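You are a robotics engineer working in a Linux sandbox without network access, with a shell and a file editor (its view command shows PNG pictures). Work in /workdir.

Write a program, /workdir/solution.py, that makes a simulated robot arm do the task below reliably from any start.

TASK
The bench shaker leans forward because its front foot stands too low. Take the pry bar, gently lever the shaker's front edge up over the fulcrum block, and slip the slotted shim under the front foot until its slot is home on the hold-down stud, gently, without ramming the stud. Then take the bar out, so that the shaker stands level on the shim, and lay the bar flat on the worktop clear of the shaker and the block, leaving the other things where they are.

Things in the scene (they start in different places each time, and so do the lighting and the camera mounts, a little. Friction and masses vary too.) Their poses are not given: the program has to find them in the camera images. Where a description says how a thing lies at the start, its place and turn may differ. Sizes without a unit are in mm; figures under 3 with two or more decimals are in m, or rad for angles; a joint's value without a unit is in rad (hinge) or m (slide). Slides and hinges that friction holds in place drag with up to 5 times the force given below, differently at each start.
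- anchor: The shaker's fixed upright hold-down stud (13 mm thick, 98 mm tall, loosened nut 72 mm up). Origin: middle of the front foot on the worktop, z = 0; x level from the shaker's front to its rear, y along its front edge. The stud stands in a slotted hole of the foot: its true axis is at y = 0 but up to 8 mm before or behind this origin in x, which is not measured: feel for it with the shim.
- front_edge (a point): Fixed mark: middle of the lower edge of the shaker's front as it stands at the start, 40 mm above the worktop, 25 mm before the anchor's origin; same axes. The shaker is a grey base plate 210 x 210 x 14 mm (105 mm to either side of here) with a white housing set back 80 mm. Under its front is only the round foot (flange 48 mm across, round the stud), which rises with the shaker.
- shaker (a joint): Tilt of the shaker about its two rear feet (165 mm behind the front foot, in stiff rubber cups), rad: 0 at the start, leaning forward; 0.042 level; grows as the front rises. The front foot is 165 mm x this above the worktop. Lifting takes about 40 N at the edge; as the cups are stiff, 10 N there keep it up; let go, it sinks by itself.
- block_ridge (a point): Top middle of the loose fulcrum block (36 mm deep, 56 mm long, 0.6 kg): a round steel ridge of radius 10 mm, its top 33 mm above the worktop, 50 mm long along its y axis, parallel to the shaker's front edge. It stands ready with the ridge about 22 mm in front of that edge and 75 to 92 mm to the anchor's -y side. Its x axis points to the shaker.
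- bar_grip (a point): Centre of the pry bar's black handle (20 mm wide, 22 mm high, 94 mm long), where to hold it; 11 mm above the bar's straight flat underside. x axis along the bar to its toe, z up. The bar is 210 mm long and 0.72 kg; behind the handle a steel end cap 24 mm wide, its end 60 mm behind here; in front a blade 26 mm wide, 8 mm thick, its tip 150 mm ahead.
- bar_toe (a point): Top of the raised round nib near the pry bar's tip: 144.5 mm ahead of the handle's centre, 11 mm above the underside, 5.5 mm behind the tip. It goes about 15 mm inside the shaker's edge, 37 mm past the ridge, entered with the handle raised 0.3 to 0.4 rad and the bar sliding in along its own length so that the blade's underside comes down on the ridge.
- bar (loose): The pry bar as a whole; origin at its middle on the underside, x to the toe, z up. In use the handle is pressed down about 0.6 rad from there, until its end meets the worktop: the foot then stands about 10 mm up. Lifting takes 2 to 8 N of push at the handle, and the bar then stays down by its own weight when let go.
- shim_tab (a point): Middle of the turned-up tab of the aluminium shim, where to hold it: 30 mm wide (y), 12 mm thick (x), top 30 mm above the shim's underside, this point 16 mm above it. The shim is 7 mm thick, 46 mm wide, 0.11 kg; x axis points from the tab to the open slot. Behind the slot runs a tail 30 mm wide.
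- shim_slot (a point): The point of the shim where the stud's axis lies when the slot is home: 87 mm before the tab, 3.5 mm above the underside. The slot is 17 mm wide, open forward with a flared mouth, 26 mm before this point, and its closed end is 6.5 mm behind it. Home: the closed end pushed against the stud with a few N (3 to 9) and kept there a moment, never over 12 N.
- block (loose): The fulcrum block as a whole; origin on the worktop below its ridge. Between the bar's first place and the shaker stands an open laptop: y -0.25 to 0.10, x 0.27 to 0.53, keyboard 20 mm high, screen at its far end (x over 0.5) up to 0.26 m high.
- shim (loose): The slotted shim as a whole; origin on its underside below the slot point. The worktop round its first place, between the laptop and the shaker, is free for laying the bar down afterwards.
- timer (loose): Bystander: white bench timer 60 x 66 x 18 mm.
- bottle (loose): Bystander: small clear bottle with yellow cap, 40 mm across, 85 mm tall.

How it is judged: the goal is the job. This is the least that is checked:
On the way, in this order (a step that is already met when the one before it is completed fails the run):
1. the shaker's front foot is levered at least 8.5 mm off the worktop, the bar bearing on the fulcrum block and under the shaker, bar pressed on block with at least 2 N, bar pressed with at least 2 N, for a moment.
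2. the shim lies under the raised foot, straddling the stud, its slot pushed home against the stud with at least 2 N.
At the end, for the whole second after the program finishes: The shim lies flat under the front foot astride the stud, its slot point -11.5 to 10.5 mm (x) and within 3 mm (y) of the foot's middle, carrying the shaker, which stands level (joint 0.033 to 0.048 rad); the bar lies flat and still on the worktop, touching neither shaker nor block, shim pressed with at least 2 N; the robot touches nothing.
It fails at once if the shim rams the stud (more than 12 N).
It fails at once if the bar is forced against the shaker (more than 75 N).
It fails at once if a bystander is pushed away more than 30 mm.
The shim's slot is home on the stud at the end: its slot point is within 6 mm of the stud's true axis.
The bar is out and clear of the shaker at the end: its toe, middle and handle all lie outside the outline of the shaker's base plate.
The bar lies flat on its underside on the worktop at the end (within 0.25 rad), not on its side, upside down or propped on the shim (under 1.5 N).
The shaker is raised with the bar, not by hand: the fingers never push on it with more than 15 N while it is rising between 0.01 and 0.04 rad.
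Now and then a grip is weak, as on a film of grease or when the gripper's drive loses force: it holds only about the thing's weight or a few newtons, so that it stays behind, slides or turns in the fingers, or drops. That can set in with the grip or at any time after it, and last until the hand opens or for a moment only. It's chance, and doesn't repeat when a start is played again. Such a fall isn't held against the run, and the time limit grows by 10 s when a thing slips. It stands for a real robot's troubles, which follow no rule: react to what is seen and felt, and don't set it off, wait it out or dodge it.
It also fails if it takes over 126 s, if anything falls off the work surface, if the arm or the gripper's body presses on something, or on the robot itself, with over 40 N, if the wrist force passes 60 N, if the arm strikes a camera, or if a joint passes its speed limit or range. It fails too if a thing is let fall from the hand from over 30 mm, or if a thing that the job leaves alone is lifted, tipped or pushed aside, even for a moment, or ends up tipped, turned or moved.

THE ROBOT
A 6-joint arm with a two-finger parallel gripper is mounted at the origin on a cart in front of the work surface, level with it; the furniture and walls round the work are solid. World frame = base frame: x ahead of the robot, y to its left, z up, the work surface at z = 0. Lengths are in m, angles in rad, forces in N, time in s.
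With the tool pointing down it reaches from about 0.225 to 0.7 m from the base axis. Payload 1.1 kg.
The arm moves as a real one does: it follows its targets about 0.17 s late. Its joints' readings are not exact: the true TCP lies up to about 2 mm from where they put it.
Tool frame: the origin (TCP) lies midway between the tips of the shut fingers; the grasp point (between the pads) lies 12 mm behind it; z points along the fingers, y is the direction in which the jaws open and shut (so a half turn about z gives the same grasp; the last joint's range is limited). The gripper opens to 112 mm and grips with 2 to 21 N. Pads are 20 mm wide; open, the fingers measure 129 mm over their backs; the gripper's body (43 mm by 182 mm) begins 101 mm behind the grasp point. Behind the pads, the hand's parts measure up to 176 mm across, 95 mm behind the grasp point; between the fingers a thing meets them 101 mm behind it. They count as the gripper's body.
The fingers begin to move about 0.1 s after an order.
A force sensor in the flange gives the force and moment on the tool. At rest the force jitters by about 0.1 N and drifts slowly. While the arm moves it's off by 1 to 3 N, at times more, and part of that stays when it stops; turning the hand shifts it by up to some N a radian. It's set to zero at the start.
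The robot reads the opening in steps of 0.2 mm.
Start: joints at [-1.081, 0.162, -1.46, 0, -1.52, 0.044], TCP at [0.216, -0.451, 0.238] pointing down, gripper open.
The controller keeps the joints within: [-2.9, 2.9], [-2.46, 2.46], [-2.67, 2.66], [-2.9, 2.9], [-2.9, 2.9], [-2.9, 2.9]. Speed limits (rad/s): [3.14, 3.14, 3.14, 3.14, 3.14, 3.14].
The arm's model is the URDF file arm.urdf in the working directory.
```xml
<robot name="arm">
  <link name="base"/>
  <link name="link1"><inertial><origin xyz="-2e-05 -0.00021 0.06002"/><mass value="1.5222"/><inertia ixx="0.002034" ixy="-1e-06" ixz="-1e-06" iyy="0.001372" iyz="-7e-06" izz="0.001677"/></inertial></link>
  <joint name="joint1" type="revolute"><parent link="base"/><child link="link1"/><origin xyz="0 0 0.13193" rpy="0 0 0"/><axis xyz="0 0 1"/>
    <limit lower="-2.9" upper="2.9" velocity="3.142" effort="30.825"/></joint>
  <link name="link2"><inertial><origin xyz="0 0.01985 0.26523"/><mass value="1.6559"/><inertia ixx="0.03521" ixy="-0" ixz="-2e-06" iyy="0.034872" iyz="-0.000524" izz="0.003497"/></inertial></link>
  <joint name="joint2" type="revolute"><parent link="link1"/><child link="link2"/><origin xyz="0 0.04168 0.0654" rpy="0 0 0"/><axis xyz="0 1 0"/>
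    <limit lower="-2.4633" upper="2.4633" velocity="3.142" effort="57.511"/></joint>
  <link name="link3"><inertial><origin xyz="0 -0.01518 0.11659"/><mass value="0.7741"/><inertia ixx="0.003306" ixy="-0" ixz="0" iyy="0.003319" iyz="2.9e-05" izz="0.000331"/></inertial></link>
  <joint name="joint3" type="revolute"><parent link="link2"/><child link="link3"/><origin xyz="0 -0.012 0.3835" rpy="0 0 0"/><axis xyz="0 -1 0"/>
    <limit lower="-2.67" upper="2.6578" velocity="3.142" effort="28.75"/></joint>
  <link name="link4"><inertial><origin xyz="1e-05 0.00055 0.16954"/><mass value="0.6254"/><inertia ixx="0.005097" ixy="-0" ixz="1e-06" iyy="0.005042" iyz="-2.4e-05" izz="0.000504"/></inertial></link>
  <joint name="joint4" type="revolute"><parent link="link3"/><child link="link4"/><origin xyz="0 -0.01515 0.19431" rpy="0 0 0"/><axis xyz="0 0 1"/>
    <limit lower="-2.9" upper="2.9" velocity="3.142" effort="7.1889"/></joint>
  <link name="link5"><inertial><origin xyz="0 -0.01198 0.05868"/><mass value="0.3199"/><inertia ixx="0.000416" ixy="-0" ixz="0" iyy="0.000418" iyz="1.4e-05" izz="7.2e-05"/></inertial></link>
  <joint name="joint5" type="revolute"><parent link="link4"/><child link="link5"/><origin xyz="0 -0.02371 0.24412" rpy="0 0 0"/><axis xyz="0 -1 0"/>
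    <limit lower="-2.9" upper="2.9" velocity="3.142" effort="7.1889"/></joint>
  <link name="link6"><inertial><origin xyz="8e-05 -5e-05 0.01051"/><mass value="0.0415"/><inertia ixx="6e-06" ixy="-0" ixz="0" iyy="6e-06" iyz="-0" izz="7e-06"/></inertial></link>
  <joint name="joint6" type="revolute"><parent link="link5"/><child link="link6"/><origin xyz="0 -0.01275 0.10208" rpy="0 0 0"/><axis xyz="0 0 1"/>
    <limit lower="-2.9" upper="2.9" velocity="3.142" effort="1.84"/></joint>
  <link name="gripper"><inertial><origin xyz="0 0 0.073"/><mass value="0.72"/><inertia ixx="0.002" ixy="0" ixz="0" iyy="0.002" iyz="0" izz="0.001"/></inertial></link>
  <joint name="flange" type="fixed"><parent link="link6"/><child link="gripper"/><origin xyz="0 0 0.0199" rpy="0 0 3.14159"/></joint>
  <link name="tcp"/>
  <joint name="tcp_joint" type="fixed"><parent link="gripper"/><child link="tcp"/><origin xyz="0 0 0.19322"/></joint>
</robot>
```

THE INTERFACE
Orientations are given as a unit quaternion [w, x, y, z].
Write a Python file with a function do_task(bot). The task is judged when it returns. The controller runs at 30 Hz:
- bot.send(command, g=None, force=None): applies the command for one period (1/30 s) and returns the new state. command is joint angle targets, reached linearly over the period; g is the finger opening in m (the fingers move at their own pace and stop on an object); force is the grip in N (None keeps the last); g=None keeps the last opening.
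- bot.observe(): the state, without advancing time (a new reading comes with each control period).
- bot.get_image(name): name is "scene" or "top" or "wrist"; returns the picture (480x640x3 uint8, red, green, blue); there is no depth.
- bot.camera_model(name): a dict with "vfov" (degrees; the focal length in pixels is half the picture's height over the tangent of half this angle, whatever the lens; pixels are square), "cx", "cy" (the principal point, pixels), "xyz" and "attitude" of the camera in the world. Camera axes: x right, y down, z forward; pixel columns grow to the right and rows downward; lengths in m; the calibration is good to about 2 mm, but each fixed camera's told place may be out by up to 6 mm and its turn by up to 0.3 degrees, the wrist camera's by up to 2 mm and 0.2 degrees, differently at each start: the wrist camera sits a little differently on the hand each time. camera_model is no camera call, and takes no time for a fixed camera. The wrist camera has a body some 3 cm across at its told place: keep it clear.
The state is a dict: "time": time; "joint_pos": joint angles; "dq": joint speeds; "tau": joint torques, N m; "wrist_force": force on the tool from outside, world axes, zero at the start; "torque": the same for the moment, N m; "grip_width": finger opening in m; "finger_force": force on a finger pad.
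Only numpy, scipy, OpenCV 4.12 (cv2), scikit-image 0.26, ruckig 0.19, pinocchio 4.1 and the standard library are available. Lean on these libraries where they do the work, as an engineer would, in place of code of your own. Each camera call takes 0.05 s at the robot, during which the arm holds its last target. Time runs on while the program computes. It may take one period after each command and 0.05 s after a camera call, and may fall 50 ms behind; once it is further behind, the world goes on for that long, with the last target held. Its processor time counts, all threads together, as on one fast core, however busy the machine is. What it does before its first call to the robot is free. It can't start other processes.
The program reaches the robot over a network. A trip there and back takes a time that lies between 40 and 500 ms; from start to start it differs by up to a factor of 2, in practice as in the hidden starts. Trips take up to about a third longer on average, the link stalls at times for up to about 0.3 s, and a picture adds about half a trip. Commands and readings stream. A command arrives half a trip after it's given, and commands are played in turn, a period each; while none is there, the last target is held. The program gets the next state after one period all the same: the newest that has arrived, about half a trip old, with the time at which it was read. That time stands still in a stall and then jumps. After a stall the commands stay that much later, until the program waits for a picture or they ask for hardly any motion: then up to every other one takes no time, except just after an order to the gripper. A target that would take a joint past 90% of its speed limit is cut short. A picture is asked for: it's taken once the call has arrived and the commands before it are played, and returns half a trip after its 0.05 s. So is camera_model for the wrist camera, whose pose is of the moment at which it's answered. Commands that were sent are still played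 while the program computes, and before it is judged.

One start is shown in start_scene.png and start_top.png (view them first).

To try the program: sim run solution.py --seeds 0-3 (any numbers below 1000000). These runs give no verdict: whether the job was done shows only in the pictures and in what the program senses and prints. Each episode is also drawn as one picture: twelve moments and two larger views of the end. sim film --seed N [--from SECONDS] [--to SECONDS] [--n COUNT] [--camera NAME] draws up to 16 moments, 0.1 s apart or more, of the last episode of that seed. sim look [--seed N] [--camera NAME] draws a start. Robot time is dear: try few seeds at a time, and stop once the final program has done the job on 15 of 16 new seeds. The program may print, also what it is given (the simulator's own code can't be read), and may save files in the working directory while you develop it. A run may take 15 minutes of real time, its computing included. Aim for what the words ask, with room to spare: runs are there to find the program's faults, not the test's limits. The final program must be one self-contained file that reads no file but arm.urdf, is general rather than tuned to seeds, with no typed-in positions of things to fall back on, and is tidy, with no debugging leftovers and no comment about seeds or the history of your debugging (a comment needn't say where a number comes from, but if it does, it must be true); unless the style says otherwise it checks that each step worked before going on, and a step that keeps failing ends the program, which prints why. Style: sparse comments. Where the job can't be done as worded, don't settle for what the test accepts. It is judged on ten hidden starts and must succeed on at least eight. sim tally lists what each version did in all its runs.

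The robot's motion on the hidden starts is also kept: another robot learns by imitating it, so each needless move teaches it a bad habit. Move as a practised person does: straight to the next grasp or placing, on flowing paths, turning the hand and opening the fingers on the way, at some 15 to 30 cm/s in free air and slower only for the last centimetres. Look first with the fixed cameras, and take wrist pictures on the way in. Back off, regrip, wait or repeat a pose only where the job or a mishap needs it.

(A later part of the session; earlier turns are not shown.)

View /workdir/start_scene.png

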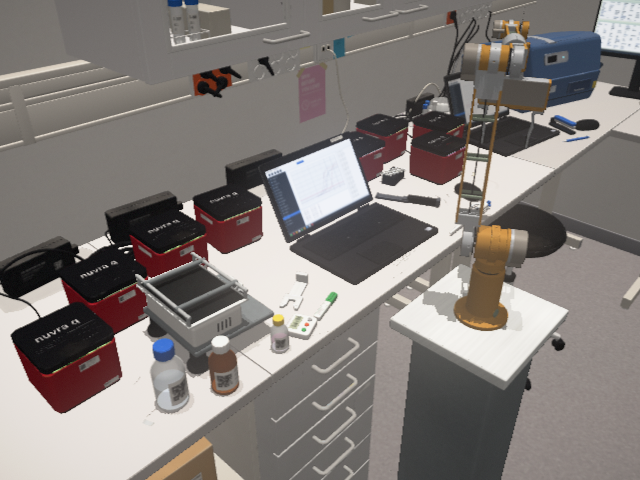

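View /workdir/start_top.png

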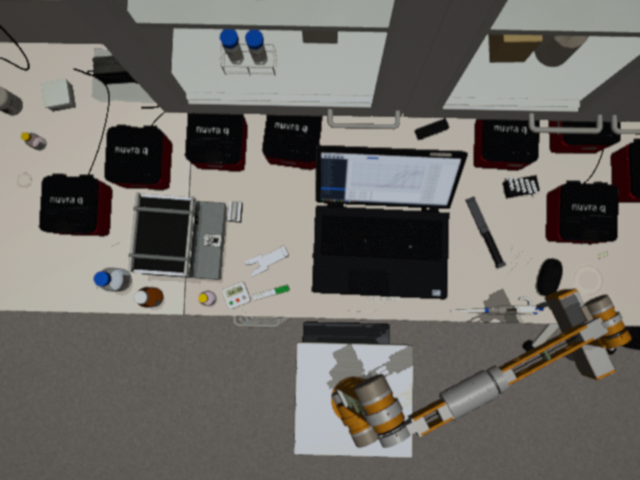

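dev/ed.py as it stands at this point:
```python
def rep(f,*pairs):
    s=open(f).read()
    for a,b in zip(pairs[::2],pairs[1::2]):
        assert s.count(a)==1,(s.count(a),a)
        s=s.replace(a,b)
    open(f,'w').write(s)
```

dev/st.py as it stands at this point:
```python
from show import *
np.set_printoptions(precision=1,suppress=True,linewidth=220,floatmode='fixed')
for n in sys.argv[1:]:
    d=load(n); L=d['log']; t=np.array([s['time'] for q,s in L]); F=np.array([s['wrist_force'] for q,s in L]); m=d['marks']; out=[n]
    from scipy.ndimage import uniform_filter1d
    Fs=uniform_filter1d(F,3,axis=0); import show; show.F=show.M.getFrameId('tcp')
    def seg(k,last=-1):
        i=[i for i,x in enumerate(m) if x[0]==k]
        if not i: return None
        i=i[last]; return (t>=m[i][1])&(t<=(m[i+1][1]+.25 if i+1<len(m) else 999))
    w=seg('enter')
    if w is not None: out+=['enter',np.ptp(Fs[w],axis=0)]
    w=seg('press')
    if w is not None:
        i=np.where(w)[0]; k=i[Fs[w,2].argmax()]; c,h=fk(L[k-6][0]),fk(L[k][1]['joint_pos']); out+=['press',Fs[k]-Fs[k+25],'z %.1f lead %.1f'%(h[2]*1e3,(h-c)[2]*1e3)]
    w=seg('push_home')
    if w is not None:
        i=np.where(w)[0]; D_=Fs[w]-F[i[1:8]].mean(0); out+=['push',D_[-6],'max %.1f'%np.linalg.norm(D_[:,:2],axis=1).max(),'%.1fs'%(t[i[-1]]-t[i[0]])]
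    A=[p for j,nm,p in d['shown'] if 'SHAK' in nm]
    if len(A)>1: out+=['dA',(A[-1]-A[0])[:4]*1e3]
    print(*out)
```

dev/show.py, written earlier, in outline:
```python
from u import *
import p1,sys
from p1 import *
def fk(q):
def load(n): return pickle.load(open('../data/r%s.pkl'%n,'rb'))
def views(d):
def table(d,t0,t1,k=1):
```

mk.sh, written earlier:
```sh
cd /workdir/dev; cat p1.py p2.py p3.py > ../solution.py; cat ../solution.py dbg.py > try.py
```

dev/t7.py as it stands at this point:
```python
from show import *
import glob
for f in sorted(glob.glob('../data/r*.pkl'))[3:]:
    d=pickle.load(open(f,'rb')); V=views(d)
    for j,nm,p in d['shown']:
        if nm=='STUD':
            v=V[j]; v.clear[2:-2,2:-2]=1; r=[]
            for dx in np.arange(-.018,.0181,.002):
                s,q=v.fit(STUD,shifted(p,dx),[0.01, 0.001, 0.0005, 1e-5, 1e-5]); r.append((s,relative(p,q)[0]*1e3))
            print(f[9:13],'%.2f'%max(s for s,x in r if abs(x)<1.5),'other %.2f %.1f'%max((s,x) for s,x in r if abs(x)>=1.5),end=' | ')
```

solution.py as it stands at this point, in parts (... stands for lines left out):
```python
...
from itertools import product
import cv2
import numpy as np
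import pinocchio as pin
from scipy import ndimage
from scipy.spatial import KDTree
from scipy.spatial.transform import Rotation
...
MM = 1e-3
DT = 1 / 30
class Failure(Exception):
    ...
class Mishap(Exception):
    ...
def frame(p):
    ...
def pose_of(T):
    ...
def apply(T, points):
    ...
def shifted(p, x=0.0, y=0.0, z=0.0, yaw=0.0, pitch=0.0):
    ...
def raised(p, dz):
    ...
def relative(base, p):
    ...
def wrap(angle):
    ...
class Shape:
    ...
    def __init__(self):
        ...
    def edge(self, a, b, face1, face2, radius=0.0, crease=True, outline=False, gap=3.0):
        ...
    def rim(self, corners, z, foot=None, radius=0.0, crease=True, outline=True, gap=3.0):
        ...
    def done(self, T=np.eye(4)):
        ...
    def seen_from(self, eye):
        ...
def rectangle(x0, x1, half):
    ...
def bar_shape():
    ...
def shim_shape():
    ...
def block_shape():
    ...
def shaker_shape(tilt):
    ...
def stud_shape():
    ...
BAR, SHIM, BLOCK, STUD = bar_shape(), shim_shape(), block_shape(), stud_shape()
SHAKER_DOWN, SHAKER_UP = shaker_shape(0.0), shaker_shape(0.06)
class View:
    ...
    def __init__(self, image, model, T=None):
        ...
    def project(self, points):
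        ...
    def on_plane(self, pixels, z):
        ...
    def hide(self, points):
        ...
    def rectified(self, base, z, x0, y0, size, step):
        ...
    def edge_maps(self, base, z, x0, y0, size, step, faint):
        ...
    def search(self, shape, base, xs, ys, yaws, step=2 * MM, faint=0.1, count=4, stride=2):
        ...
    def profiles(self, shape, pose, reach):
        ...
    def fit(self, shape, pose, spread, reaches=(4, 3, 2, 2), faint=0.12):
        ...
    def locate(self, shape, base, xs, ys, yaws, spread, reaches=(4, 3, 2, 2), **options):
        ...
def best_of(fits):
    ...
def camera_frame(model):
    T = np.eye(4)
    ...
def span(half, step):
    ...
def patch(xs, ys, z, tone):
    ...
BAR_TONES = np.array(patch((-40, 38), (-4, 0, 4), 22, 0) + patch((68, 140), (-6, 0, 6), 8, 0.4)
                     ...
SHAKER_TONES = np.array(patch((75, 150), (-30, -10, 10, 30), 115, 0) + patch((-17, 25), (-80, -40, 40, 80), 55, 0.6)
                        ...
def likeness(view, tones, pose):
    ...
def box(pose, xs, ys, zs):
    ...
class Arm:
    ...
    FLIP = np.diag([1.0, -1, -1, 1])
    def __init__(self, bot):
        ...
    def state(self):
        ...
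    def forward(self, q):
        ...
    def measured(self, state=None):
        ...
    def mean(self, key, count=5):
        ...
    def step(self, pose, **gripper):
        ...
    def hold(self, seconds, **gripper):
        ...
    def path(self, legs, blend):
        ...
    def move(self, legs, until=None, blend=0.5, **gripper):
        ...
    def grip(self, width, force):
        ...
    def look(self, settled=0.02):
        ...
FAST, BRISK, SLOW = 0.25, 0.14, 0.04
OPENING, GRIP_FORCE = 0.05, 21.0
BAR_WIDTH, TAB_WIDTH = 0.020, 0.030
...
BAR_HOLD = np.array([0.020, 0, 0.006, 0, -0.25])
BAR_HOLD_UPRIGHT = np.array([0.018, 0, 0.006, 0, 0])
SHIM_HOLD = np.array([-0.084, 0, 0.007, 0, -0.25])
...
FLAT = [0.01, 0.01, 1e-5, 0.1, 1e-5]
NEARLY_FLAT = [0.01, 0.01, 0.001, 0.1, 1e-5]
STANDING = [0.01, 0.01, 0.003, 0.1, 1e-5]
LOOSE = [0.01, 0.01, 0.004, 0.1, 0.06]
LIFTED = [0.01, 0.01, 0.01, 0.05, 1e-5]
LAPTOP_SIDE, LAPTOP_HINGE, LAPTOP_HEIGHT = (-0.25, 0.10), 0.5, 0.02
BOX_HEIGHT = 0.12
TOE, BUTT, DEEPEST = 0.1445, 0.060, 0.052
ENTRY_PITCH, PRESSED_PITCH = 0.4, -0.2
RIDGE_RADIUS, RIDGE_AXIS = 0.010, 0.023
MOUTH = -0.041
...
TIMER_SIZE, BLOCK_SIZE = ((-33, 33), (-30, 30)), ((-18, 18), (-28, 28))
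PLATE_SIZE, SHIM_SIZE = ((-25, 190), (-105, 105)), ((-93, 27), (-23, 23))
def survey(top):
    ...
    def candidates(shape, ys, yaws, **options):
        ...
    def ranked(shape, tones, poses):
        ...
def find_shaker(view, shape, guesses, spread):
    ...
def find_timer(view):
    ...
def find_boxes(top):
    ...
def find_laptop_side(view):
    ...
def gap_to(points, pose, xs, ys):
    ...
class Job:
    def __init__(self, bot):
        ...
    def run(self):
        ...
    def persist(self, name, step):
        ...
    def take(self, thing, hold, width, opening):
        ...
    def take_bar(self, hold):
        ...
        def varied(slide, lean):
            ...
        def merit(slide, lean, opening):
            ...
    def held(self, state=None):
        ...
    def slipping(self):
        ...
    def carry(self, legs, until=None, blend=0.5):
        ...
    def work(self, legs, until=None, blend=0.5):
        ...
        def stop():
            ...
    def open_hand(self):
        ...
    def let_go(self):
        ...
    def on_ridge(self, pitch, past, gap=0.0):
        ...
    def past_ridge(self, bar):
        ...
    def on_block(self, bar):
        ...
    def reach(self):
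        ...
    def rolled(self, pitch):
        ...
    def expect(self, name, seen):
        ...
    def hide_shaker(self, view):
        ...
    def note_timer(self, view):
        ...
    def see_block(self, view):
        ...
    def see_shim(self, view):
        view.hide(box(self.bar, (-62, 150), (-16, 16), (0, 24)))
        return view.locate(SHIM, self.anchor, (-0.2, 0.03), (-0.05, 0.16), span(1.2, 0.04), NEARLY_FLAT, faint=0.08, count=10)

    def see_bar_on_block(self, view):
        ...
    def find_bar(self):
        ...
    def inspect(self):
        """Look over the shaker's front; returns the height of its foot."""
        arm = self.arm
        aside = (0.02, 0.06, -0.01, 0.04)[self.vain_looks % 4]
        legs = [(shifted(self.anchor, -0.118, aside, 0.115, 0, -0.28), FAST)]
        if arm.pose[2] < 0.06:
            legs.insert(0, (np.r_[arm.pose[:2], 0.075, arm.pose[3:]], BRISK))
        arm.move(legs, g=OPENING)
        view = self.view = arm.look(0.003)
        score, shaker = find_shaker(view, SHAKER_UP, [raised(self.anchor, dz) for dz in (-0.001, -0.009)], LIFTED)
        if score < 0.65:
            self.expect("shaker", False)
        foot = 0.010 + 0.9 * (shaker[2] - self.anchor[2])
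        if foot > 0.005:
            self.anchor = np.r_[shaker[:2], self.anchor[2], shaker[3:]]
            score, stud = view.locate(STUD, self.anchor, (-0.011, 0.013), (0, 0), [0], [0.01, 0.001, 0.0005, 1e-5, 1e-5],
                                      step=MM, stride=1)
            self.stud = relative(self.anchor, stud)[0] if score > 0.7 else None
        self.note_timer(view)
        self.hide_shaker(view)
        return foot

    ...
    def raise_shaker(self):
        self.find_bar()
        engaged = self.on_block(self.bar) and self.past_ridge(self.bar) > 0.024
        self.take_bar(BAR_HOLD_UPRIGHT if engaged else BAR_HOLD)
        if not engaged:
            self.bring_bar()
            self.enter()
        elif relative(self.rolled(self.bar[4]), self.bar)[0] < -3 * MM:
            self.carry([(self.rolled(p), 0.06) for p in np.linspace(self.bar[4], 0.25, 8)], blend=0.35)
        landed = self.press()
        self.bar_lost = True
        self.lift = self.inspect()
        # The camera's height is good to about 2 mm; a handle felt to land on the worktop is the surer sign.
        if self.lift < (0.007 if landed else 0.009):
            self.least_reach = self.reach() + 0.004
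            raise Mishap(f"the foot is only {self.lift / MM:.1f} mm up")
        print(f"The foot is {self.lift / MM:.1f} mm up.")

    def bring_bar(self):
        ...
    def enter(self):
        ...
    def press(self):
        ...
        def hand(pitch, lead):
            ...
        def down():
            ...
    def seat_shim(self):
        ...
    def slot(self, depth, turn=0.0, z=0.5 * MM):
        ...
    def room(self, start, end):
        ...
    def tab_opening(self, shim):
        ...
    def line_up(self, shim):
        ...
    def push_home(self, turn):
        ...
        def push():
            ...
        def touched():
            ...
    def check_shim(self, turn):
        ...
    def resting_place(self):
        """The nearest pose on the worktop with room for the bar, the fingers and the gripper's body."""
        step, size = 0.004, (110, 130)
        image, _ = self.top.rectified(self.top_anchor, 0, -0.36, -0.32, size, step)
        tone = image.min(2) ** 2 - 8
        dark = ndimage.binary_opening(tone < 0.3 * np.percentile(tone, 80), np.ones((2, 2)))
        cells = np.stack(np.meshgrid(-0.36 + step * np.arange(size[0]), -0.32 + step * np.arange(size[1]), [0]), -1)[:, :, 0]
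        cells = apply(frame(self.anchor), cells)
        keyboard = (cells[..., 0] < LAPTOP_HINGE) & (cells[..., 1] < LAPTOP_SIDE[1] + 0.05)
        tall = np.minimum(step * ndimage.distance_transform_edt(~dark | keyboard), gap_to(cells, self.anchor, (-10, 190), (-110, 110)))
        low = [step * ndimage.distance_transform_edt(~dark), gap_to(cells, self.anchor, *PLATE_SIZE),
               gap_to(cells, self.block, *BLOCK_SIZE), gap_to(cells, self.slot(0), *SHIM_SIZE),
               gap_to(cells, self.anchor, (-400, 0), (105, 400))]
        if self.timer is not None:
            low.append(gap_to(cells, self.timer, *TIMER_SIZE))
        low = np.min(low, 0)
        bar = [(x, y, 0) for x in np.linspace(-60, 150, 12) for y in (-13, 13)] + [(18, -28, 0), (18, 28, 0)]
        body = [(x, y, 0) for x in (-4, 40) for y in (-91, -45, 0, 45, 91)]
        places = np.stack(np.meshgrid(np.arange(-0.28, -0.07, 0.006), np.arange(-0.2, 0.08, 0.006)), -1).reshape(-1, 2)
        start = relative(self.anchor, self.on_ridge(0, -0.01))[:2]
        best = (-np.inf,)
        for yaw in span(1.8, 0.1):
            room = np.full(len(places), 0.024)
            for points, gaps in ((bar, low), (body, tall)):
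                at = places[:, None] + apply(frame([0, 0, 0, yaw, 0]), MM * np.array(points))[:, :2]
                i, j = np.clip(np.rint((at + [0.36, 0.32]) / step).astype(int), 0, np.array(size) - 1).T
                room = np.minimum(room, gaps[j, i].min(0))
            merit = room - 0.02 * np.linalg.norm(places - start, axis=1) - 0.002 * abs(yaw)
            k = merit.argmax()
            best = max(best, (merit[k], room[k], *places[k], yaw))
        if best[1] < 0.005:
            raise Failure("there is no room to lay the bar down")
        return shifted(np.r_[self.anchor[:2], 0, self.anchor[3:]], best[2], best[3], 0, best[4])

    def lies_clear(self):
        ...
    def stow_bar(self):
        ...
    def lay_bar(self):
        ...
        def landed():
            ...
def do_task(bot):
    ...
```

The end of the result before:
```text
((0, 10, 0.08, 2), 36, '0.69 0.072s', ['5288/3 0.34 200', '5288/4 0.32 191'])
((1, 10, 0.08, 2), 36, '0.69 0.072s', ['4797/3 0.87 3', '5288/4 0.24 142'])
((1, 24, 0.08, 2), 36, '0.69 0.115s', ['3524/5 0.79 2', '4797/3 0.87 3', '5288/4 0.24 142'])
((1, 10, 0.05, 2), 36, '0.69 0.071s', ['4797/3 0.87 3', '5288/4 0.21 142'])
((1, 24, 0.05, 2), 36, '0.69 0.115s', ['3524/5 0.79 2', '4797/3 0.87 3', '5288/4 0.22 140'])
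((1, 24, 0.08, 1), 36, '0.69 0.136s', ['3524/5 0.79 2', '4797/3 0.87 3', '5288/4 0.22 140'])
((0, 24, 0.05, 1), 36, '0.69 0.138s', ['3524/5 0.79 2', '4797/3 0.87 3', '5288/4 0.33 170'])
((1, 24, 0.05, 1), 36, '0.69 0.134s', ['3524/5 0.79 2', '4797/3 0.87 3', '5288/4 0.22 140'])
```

```bash
cd /workdir/dev; python3 - <<'E'
from ed import rep
rep('p3.py','''(0, 24)))
        return view.locate(SHIM''','''(0, 24)))
        if self.timer is not None:
            view.hide(box(self.timer, *TIMER_SIZE, (0, 19)))
        return view.locate(SHIM''','faint=0.08, count=10)','faint=0.08, count=16)','(0.02, 0.06, -0.01, 0.04)','(0.02, -0.01, 0.06, 0.04)')
E
sh mk.sh; cd ..; md5sum solution.py; sim run solution.py --seeds 120-123; sim run solution.py --seeds 124-127
```

```text
3602adffb16c34dd7ca9ca9bc9586897  solution.py
seed 120: ran (40.26 s, 0.71 s of it while the program computed)
  peaks (forces smoothed over 0.04 s; joint_speed as a share of its limit): {'wrist_N': 24.57, 'joint_speed': 0.44}
  printed:
    The foot is 10.2 mm up.
    The shim is home, -0.4 mm from where the stud was expected, under 6.0 N.
    Done: the foot rests 7.5 mm up on the shim and the bar lies clear.
seed 121: ran (40.29 s, 0.7 s of it while the program computed)
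  peaks (forces smoothed over 0.04 s; joint_speed as a share of its limit): {'wrist_N': 23.91, 'joint_speed': 0.42}
  printed:
    The foot is 10.0 mm up.
    The shim is home, -0.4 mm from where the stud was expected, under 6.2 N.
    Done: the foot rests 7.5 mm up on the shim and the bar lies clear.
seed 122: ran (38.43 s, 0.68 s of it while the program computed)
  peaks (forces smoothed over 0.04 s; joint_speed as a share of its limit): {'wrist_N': 24.01, 'joint_speed': 0.39}
  printed:
    The foot is 9.7 mm up.
    The shim is home, +0.8 mm from where the stud was expected, under 6.0 N.
    Done: the foot rests 7.1 mm up on the shim and the bar lies clear.
seed 123: ran (38.02 s, 0.71 s of it while the program computed)
  peaks (forces smoothed over 0.04 s; joint_speed as a share of its limit): {'wrist_N': 22.8, 'joint_speed': 0.43}
  printed:
    The foot is 8.6 mm up.
    The shim is home, -0.6 mm from where the stud was expected, under 6.2 N.
    Done: the foot rests 7.4 mm up on the shim and the bar lies clear.
seed 120 drawn, picture: /workdir/pics/film_103_120.png
seed 121 drawn, picture: /workdir/pics/film_103_121.png
seed 122 drawn, picture: /workdir/pics/film_103_122.png
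seed 123 drawn, picture: /workdir/pics/film_103_123.png
4 run
seed 124: ran (38.73 s, 0.7 s of it while the program computed)
  peaks (forces smoothed over 0.04 s; joint_speed as a share of its limit): {'wrist_N': 23.96, 'joint_speed': 0.42}
  printed:
    The foot is 10.5 mm up.
    The shim is home, -0.7 mm from where the stud was expected, under 5.3 N.
    Done: the foot rests 7.5 mm up on the shim and the bar lies clear.
seed 125: ran (45.72 s, 0.89 s of it while the program computed)
  peaks (forces smoothed over 0.04 s; joint_speed as a share of its limit): {'wrist_N': 26.08, 'joint_speed': 0.4}
  printed:
    The foot is 10.2 mm up.
    25.5 s, seating the shim: the grip gave way
    The shim is home, +0.0 mm from where the stud was expected, under 4.8 N.
    Done: the foot rests 7.5 mm up on the shim and the bar lies clear.
seed 126: ran (38.44 s, 0.71 s of it while the program computed)
  peaks (forces smoothed over 0.04 s; joint_speed as a share of its limit): {'wrist_N': 24.18, 'joint_speed': 0.38}
  printed:
    The foot is 10.8 mm up.
    The shim is home, -0.6 mm from where the stud was expected, under 5.6 N.
    Done: the foot rests 7.5 mm up on the shim and the bar lies clear.
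seed 127: ran (42.24 s, 0.92 s of it while the program computed)
  peaks (forces smoothed over 0.04 s; joint_speed as a share of its limit): {'wrist_N': 24.02, 'joint_speed': 0.44}
  printed:
    The foot is 9.9 mm up.
    19.8 s, seating the shim: the grip gave way
    The shim is home, -0.4 mm from where the stud was expected, under 5.6 N.
    Done: the foot rests 7.4 mm up on the shim and the bar lies clear.
seed 124 drawn, picture: /workdir/pics/film_107_124.png
seed 125 drawn, picture: /workdir/pics/film_107_125.png
seed 126 drawn, picture: /workdir/pics/film_107_126.png
seed 127 drawn, picture: /workdir/pics/film_107_127.png
4 run
```

```bash
cd /workdir; sim film --seed 123 --from 10 --to 17 --n 8 --camera wrist; cp $(ls -t pics/part_*123.png | head -1) pics/c.png; sim run dev/try.py --seeds 123 | tee /tmp/o | grep -v drawn; cd dev; p=$(grep -o 'data/r[0-9]*' /tmp/o | cut -c7-); python3 show.py $p; python3 st.py $p
```

View /workdir/pics/c.png

View /workdir/pics/a.png

```text
picture: /workdir/pics/part_1_123.png
seed 123: ran (38.09 s, 0.69 s of it while the program computed)
  peaks (forces smoothed over 0.04 s; joint_speed as a share of its limit): {'wrist_N': 23.02, 'joint_speed': 0.43}
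  printed:
    The foot is 8.4 mm up.
    The shim is home, -0.2 mm from where the stud was expected, under 6.0 N.
    Done: the foot rests 7.4 mm up on the shim and the bar lies clear.
    data/r5543.pkl hold=[ 0.02   0.     0.006 -0.    -0.25 ] reach=46.0 timer=[[-33.0, 143.0, -2712.0], [-33.0, 143.0, -2710.0]] stud=-2.7 turn=0.0 home=[-0.1552 -0.9551 -3.8515]
    1bar:0.94 2bar:0.82 2shak:0.80 2bloc:0.65 3shak:0.89 3stud:0.96 3shim:0.80 4shim:0.75 5bar:0.85 5shim:0.79 6shak:0.91 6stud:0.93 6bar:0.77
1 run
find_bar 0.5
  v1 BAR 0.94 [ 0.4259 -0.3622  0.0008  0.429   0.    ] rel [-0.0084 -0.0086  0.0008  0.0047  0.    ]
take 2.9
bring_bar 4.9
  v2 BAR 0.81 [ 0.4545  0.167   0.0776  1.545  -0.1213] rel [-0.0014 -0.0003 -0.0001  0.0015  0.0384]
  v2 BAR 0.80 [ 0.4543  0.1677  0.0745  1.5422 -0.1348] rel [-0.0011  0.      0.0027 -0.0013  0.0249]
  v2 BAR 0.82 [ 0.4546  0.1649  0.0805  1.5471 -0.0575] rel [-0.0033 -0.0004  0.0027  0.0036 -0.0478]
  v2 BAR 0.78 [ 0.4545  0.1688  0.0753  1.5438 -0.1825] rel [-0.0003 -0.0002 -0.0026  0.0002  0.1272]
  v2 SHAKER_DOWN 0.80 [0.4226 0.3574 0.0004 1.5496 0.    ] rel [-0.0026 -0.0016  0.0004  0.0053  0.    ]
  v2 BLOCK 0.65 [0.4982 0.297  0.0001 1.5769 0.    ] rel [-0.0588 -0.0769 -0.0003  0.0273 -0.    ]
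enter 9.0
press 11.3
open_hand 14.7
  -> press True
inspect 14.9
  v3 SHAKER_UP 0.89 [ 0.4223  0.3571 -0.0014  1.5461 -0.    ] rel [-0.0003  0.0003 -0.0007 -0.0035 -0.    ]
  v3 STUD 0.96 [0.422  0.354  0.0005 1.5461 0.    ] rel [-0.0031  0.0003  0.0001  0.      0.    ]
  -> inspect 0.008431987897121138
  timer [-0.0334  0.1427 -0.0004 -2.712  -0.    ]
  v3 SHIM 0.80 [ 0.3754  0.2662 -0.0004  1.9151 -0.    ] rel [-0.0921  0.0447 -0.0007  0.369   0.    ]
take 16.9
line_up 19.3
  v4 SHIM 0.75 [ 0.4186  0.3143 -0.0001  1.5696  0.0054] rel [ 0.0009  0.0002 -0.001   0.0172  0.0023]
  -> line_up 0.0
push_home 20.8
  -> push_home 0.0
open_hand 25.6
check_shim 25.8
  v5 BAR 0.85 [ 0.501   0.1966  0.0126  1.5879 -0.1989] rel [-0.0021 -0.0021 -0.0006  0.0108  0.0011]
  v5 SHIM 0.79 [ 0.4231  0.3524  0.0002  1.5499 -0.    ] rel [-0.0016 -0.0009 -0.0002  0.0039 -0.    ]
resting_place 27.7
  -> resting_place [ 0.5103  0.1949 -0.      0.9461 -0.    ]
take 27.7
open_hand 34.1
inspect 34.2
  v6 SHAKER_UP 0.91 [ 0.4228  0.3564 -0.0025  1.5462 -0.    ] rel [-0.0007 -0.0005 -0.0019  0.0001 -0.    ]
  v6 STUD 0.93 [ 0.4225  0.3537  0.0004  1.5462 -0.    ] rel [-0.0027  0.0002  0.      0.      0.    ]
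  -> inspect 0.0073896464417507095
  timer [-0.0328  0.1426 -0.0004 -2.7105 -0.    ]
  v6 BAR 0.77 [ 0.5159  0.1962 -0.0011  0.9664 -0.0209] rel [ 0.0043 -0.0038 -0.0014  0.0203 -0.0209]
5543 enter [1.5 2.2 2.8] press [-5.2 -5.8 22.6] z 19.1 lead 10.4 push [ 0.5 -5.9  2.1] max 6.0 5.0s dA [ 0.1 -1.0 -2.9 -3.4]
```

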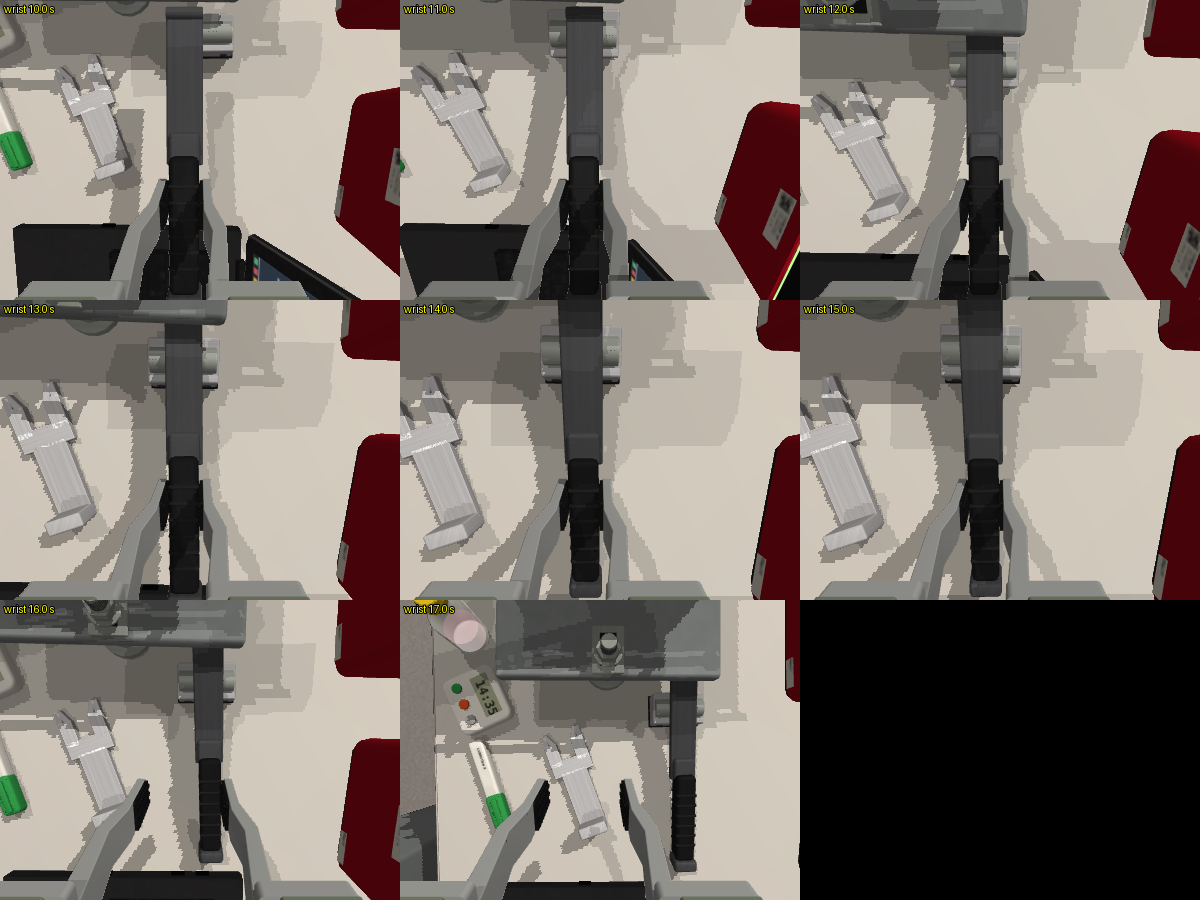

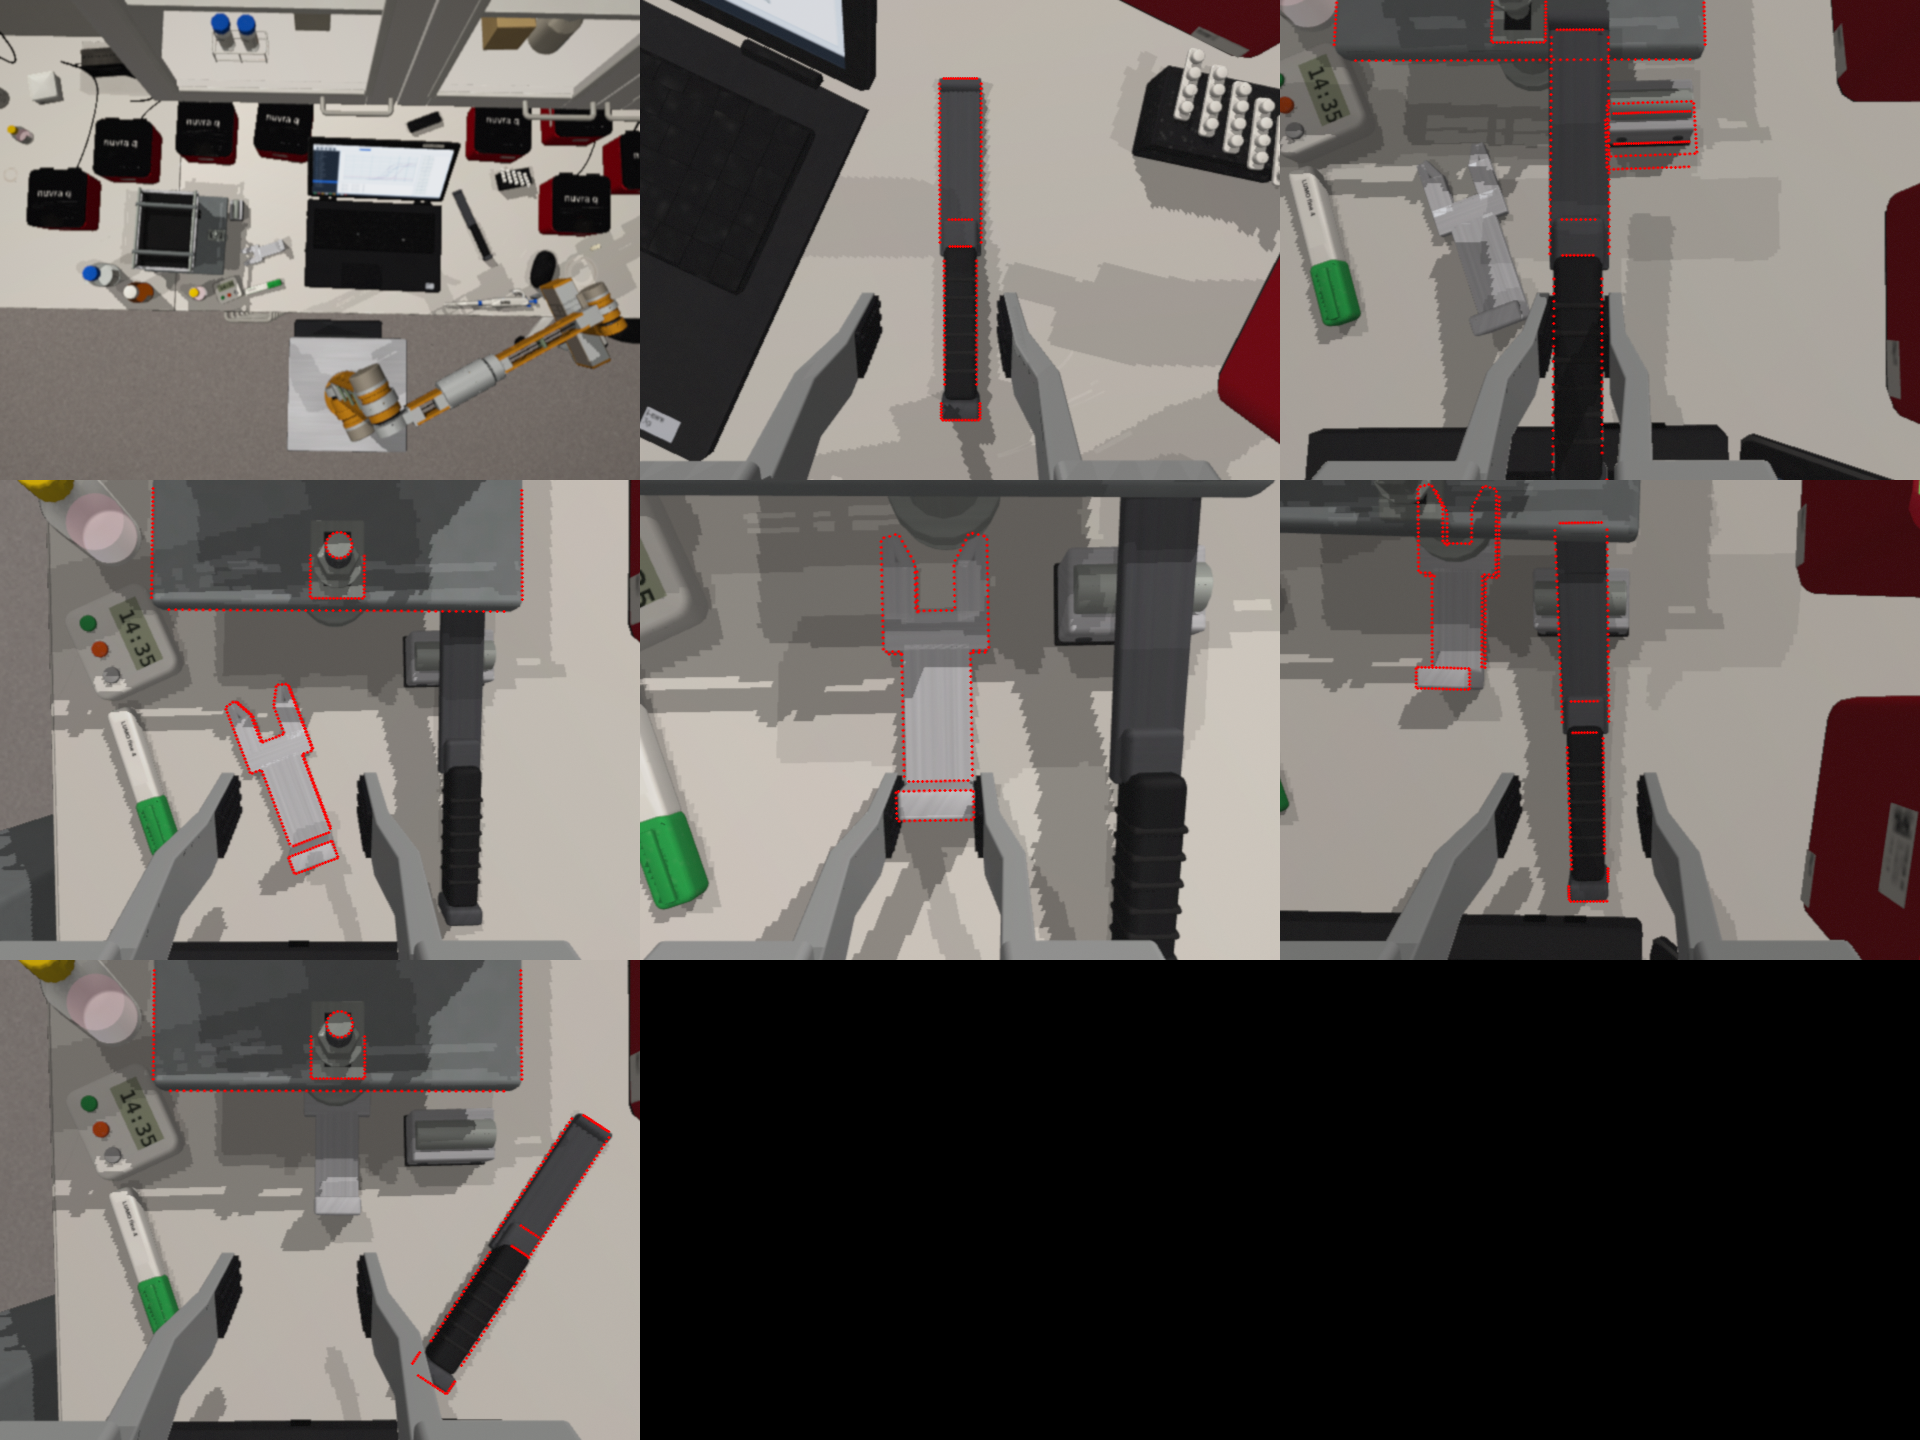

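```bash
cd /workdir/dev; python3 - <<'E'
from ed import rep
rep('p3.py','''        # The camera's height is good to about 2 mm; a handle felt to land on the worktop is the surer sign.
        if self.lift < (0.007 if landed else 0.009):''','''        # The camera alone can be 2 mm out, so more is asked of it if the handle was not felt to land.
        if self.lift < (0.0093 if landed else 0.0108):''')
E
sh mk.sh; cd ..; sim run dev/try.py --seeds 123 | tee /tmp/o | grep -v drawn; cd dev; p=$(grep -o 'data/r[0-9]*' /tmp/o | cut -c7-); python3 show.py $p | sed -n '10,40p'
cat > t15.py <<'E'
from show import *
import glob
sys.path.insert(0,'..'); import solution as S
np.set_printoptions(precision=1,suppress=True,floatmode='fixed')
for f in sorted(glob.glob('../data/r*.pkl'))[8:]:
    d=pickle.load(open(f,'rb')); V=views(d)
    B=[(j,p) for j,nm,p in d['shown'] if nm=='SHAKER_DOWN']
    if not B: continue
    j,A=B[0]; v=V[j]; old=[p for k,nm,p in d['shown'] if nm=='BLOCK'][0]
    s,b=v.locate(S.BLOCK,A,(-.052,-.038),(-.102,-.066),span(.09,.03),S.NEARLY_FLAT,step=.001,count=8)
    n=[x for x in d['notes'] if x.startswith('  v%d BAR'%j)][0]; g=lambda x:np.array([float(u) for u in x.split(']')[0].split()]); got,rel=g(n.split('[')[1]),g(n.split('[')[2])
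    nom=pose_of(frame(got)@np.linalg.inv(frame(rel))); im,m,T,c,h=d['views'][j]; w=S.View(im,m,T); w.clear[440:]=0
    hand=min((abs(s_['time']-[x[1] for x in d['marks'] if x[0] in('enter','let_go') and x[1]>8][0]),i) for i,(q,s_) in enumerate(d['log']))[1]; hand=fk(d['log'][hand][1]['joint_pos'])
    for sd in(-1,1): w.hide(S.box(hand,(-12,12),(sd*8,sd*21),(-1,35))); w.hide(S.box(hand,(-14,14),(sd*10,sd*25),(30,100)))
    t=w.fit(S.BAR,nom,[.002,.002,.002,.01,.005],(5,4,3,2)); l=w.fit(S.BAR,nom,[0.005,0.003,0.003,0.02,0.05],(8,6,4,3,2))
    print(f[9:13],'%.2f'%s,relative(A,b)[[0,1,3]]*1e3,'d',relative(old,b)[:2]*1e3,'| %.2f'%t[0],relative(nom,t[1])[[0,2,4]]*1e3,'%.2f'%l[0],relative(nom,l[1])[[0,2,4]]*1e3)
E
python3 t15.py
```

```text
seed 123: ran (50.29 s, 1.04 s of it while the program computed)
  peaks (forces smoothed over 0.04 s; joint_speed as a share of its limit): {'wrist_N': 28.3, 'joint_speed': 0.38}
  printed:
    17.0 s, raising the shaker: the foot is only 8.6 mm up
    The foot is 12.0 mm up.
    The shim is home, -0.6 mm from where the stud was expected, under 5.9 N.
    Done: the foot rests 7.2 mm up on the shim and the bar lies clear.
    data/r5606.pkl hold=[ 0.02   0.     0.006 -0.    -0.25 ] reach=46.0 timer=[[-33.0, 143.0, -2711.0], [-35.0, 143.0, -2710.0], [-33.0, 143.0, -2712.0]] stud=-2.7 turn=0.0 home=[-0.5571 -0.9584 -3.8981]
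    1bar:0.94 2bar:0.82 2shak:0.82 2bloc:0.68 3shak:0.88 3stud:0.96 4bloc:0.54 4bar:0.94 5shak:0.89 5stud:0.96 5shim:0.81 6shim:0.75 7bar:0.87 7shim:0.77 8shak:0.89 8stud:0.95 8bar:0.76
1 run
  v2 BLOCK 0.68 [0.4976 0.2971 0.     1.5786 0.    ] rel [-0.0588 -0.0762 -0.0003  0.0298 -0.    ]
enter 9.0
press 11.3
open_hand 14.7
  -> press True
inspect 14.9
  v3 SHAKER_UP 0.88 [ 0.4223  0.3574 -0.0012  1.5452  0.    ] rel [-0.0001  0.0004 -0.0005 -0.0035 -0.    ]
  v3 STUD 0.96 [0.422  0.3544 0.0004 1.5452 0.    ] rel [-0.003   0.0002  0.0001  0.      0.    ]
  -> inspect 0.008637883335722237
  timer [-0.0333  0.1428 -0.0003 -2.7113  0.    ]
let_go 17.0
find_bar 17.0
  v4 BLOCK 0.54 [ 0.4976  0.3118  0.0001  1.5768 -0.    ] rel [-0.0437 -0.0765 -0.0002  0.0316 -0.    ]
  v4 BAR 0.94 [ 0.501   0.1988  0.0131  1.593  -0.1461] rel [-0.0043 -0.0027  0.0025  0.0159  0.0539]
  v4 BAR 0.81 [ 0.5013  0.203   0.0227  1.5968 -0.0585] rel [-0.0002 -0.003  -0.0052  0.0199 -0.0085]
  v4 BAR 0.64 [0.5029 0.2106 0.0435 1.6142 0.1236] rel [ 0.0058 -0.0046 -0.0001  0.0372  0.0237]
  v4 BAR 0.89 [ 0.5009  0.198   0.0099  1.5939 -0.111 ] rel [-0.0006 -0.0025  0.0099  0.0152 -0.111 ]
  v4 BAR 0.82 [ 0.5012  0.196   0.017   1.5956 -0.0333] rel [-0.0026 -0.0028  0.007   0.017  -0.0333]
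  v4 BAR 0.85 [ 0.5012  0.2016  0.0191  1.5963 -0.0698] rel [ 0.0031 -0.0028 -0.0009  0.0177 -0.0698]
  v4 BAR 0.94 [ 0.501   0.1989  0.0133  1.5931 -0.1452] rel [ 0.0001 -0.      0.0002  0.0001  0.0009]
  v4 BAR 0.94 [ 0.501   0.1989  0.0133  1.5931 -0.1454] rel [ 0.     -0.      0.     -0.     -0.0002]
  v4 BAR 0.94 [ 0.501   0.1989  0.0133  1.5931 -0.1454] rel [ 0.     -0.      0.     -0.     -0.0001]
take 18.6
press 22.7
open_hand 27.1
  -> press True
inspect 27.2
  v5 SHAKER_UP 0.89 [0.4225 0.359  0.0025 1.546  0.    ] rel [ 0.0015 -0.0001  0.0032  0.0008  0.    ]
  v5 STUD 0.96 [0.422  0.3544 0.0004 1.546  0.    ] rel [-0.0045  0.0003  0.      0.      0.    ]
  -> inspect 0.011997018571149763
  timer [-0.0349  0.1428 -0.0003 -2.7103  0.    ]
2106 0.90 [-45.3 -84.8 -30.9] d [ 0.0 -0.0] | 0.92 [ 0.3  0.0 -0.3] 0.92 [ 0.3 -0.1 -1.5]
2108 0.84 [-43.4 -77.6 -40.9] d [-0.1  0.2] | 0.91 [-0.5 -0.1 -0.3] 0.91 [-0.5 -0.3 -1.6]
2111 0.91 [-46.2 -80.4  -6.4] d [-0.0  0.0] | 0.93 [ 0.4 -0.7  0.9] 0.93 [ 0.3 -0.3  4.1]
2114 0.87 [-42.9 -91.2  36.4] d [-0.0 -0.0] | 0.88 [ 1.9 -1.7 -0.2] 0.88 [ 2.0 -2.3 -4.4]
2204 0.80 [-43.4 -81.7  31.1] d [ 0.0 -0.1] | 0.90 [-0.3  0.5 -1.2] 0.90 [-0.3 -0.0 -5.0]
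2206 0.90 [-44.6 -79.1  -3.7] d [-0.0 -0.0] | 0.91 [-0.7 -0.1  0.2] 0.91 [-0.8  0.1  1.6]
2208 0.87 [-45.8 -80.6  31.4] d [0.0 0.0] | 0.88 [ 0.7  0.9 -2.4] 0.90 [  0.9  -0.8 -13.8]
2380 0.86 [-45.7 -85.0  20.4] d [ 0.0 -0.0] | 0.91 [ 0.9  0.8 -2.0] 0.92 [  0.9  -0.6 -11.8]
2382 0.53 [-48.5 -82.8  61.6] d [-11.9   0.8] | 0.83 [ 0.8 -0.4  0.4] 0.84 [ 0.8 -0.4  4.5]
2384 0.89 [-46.8 -77.5 -37.2] d [ 0.0 -0.0] | 0.90 [ 0.8  0.2 -1.0] 0.89 [ 0.9 -0.6 -6.4]
2386 0.90 [-44.7 -81.5  -3.4] d [ 0.0 -0.0] | 0.91 [ 0.9 -1.3  0.9] 0.90 [ 0.9 -1.2  1.8]
2526 0.91 [-44.0 -78.9 -14.6] d [-0.0 -0.0] | 0.89 [-0.2  0.9 -1.7] 0.90 [-0.2 -0.1 -7.9]
2527 0.85 [-46.8 -91.4  13.2] d [ 0.0 -0.0] | 0.90 [ 0.5 -0.2 -0.8] 0.90 [ 0.6 -1.1 -6.8]
2528 0.94 [-40.9 -85.4  50.2] d [-0.0  0.0] | 0.94 [-0.3  0.2 -1.3] 0.94 [-0.2 -0.8 -7.8]
2529 0.91 [-42.4 -69.9 -36.8] d [ 0.0 -0.0] | 0.90 [-0.1 -0.7  0.3] 0.91 [-0.1 -0.8  0.1]
2581 0.76 [-43.5 -88.8  20.3] d [-0.0  0.0] | 0.77 [ 0.2 -0.3  0.6] 0.81 [ 0.2  0.8 30.7]
2589 0.88 [-44.6 -77.3  20.2] d [-0.0 -0.0] | 0.93 [-0.3 -0.5 -0.2] 0.93 [-0.2 -1.0 -3.3]
2597 0.90 [-46.3 -74.9 -30.3] d [ 0.0 -0.0] | 0.91 [-0.7 -0.6 -1.3] 0.92 [ -0.6  -2.5 -14.3]
2600 0.91 [-44.6 -81.5   4.8] d [-0.0 -0.0] | 0.93 [-0.8 -0.2 -0.1] 0.93 [-0.8 -0.3 -1.2]
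2864 0.85 [-47.0 -91.5  13.8] d [-0.0  0.0] | 0.89 [ 1.4  0.2 -1.0] 0.89 [ 1.5 -0.7 -6.7]
2865 0.90 [-44.5 -80.7  14.0] d [-0.0 -0.0] | 0.92 [ 0.2  0.6 -1.6] 0.93 [ 0.3 -0.5 -8.6]
2868 0.92 [-42.8 -77.8 -35.9] d [-0.0  0.0] | 0.91 [-0.1 -1.1 -0.1] 0.92 [-0.0 -1.5 -2.9]
3215 0.86 [-45.1 -77.1  39.5] d [-0.0 -0.3] | 0.88 [-1.4 -0.7 -1.9] 0.90 [-1.1 -1.8 -7.1]
3409 0.91 [-46.6 -87.7 -15.4] d [ 0.0 -0.0] | 0.86 [-1.0 -0.1 -0.5] 0.86 [-1.0 -0.7 -4.9]
3524 0.92 [-46.6 -87.5 -16.4] d [0.0 0.0] | 0.86 [-1.0  0.2 -0.8] 0.87 [-1.0 -0.8 -7.1]
4778 0.91 [-44.0 -82.8 -22.0] d [-0.0  0.0] | 0.89 [-0.3 -0.2 -1.1] 0.89 [-0.2 -1.3 -8.2]
4782 0.89 [-44.4 -91.5 -33.2] d [0.0 0.0] | 0.87 [-0.6 -1.0  0.4] 0.89 [-0.5 -1.3 -0.4]
4793 0.90 [-46.7 -88.3  31.3] d [ 0.0 -0.0] | 0.91 [ 1.1 -1.8  0.4] 0.91 [ 1.1 -2.2 -2.3]
4797 0.91 [-46.2 -91.6 -21.0] d [-0.0  0.0] | 0.94 [ 0.0  0.0 -0.1] 0.94 [ 0.0 -0.1 -0.5]
4801 0.86 [-44.6 -90.3 -23.9] d [-0.0 -0.0] | 0.91 [ 0.7  0.3 -0.9] 0.91 [ 0.7 -0.5 -6.4]
4802 0.88 [-46.0 -89.8   3.1] d [-0.0  0.0] | 0.28 [-0.9  4.1 -4.5] 0.91 [ -0.4  -1.4 -40.9]
5131 0.87 [-43.1 -83.8 -37.8] d [-0.0  0.0] | 0.92 [-0.2  0.4 -1.0] 0.92 [-0.2 -0.3 -5.5]
5288 0.91 [-46.9 -82.6   4.3] d [ 0.0 -0.0] | 0.92 [ 0.5 -0.4 -0.7] 0.92 [ 0.6 -1.3 -6.7]
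5543 0.66 [-44.0 -75.7  11.9] d [14.8  0.8] | 0.79 [-0.7 -1.3  1.3] 0.81 [-1.4 -0.1 38.8]
5606 0.66 [-44.0 -76.7  16.4] d [14.8 -0.9] | 0.76 [-0.4 -0.7  0.5] 0.82 [-1.3 -0.1 38.1]
```

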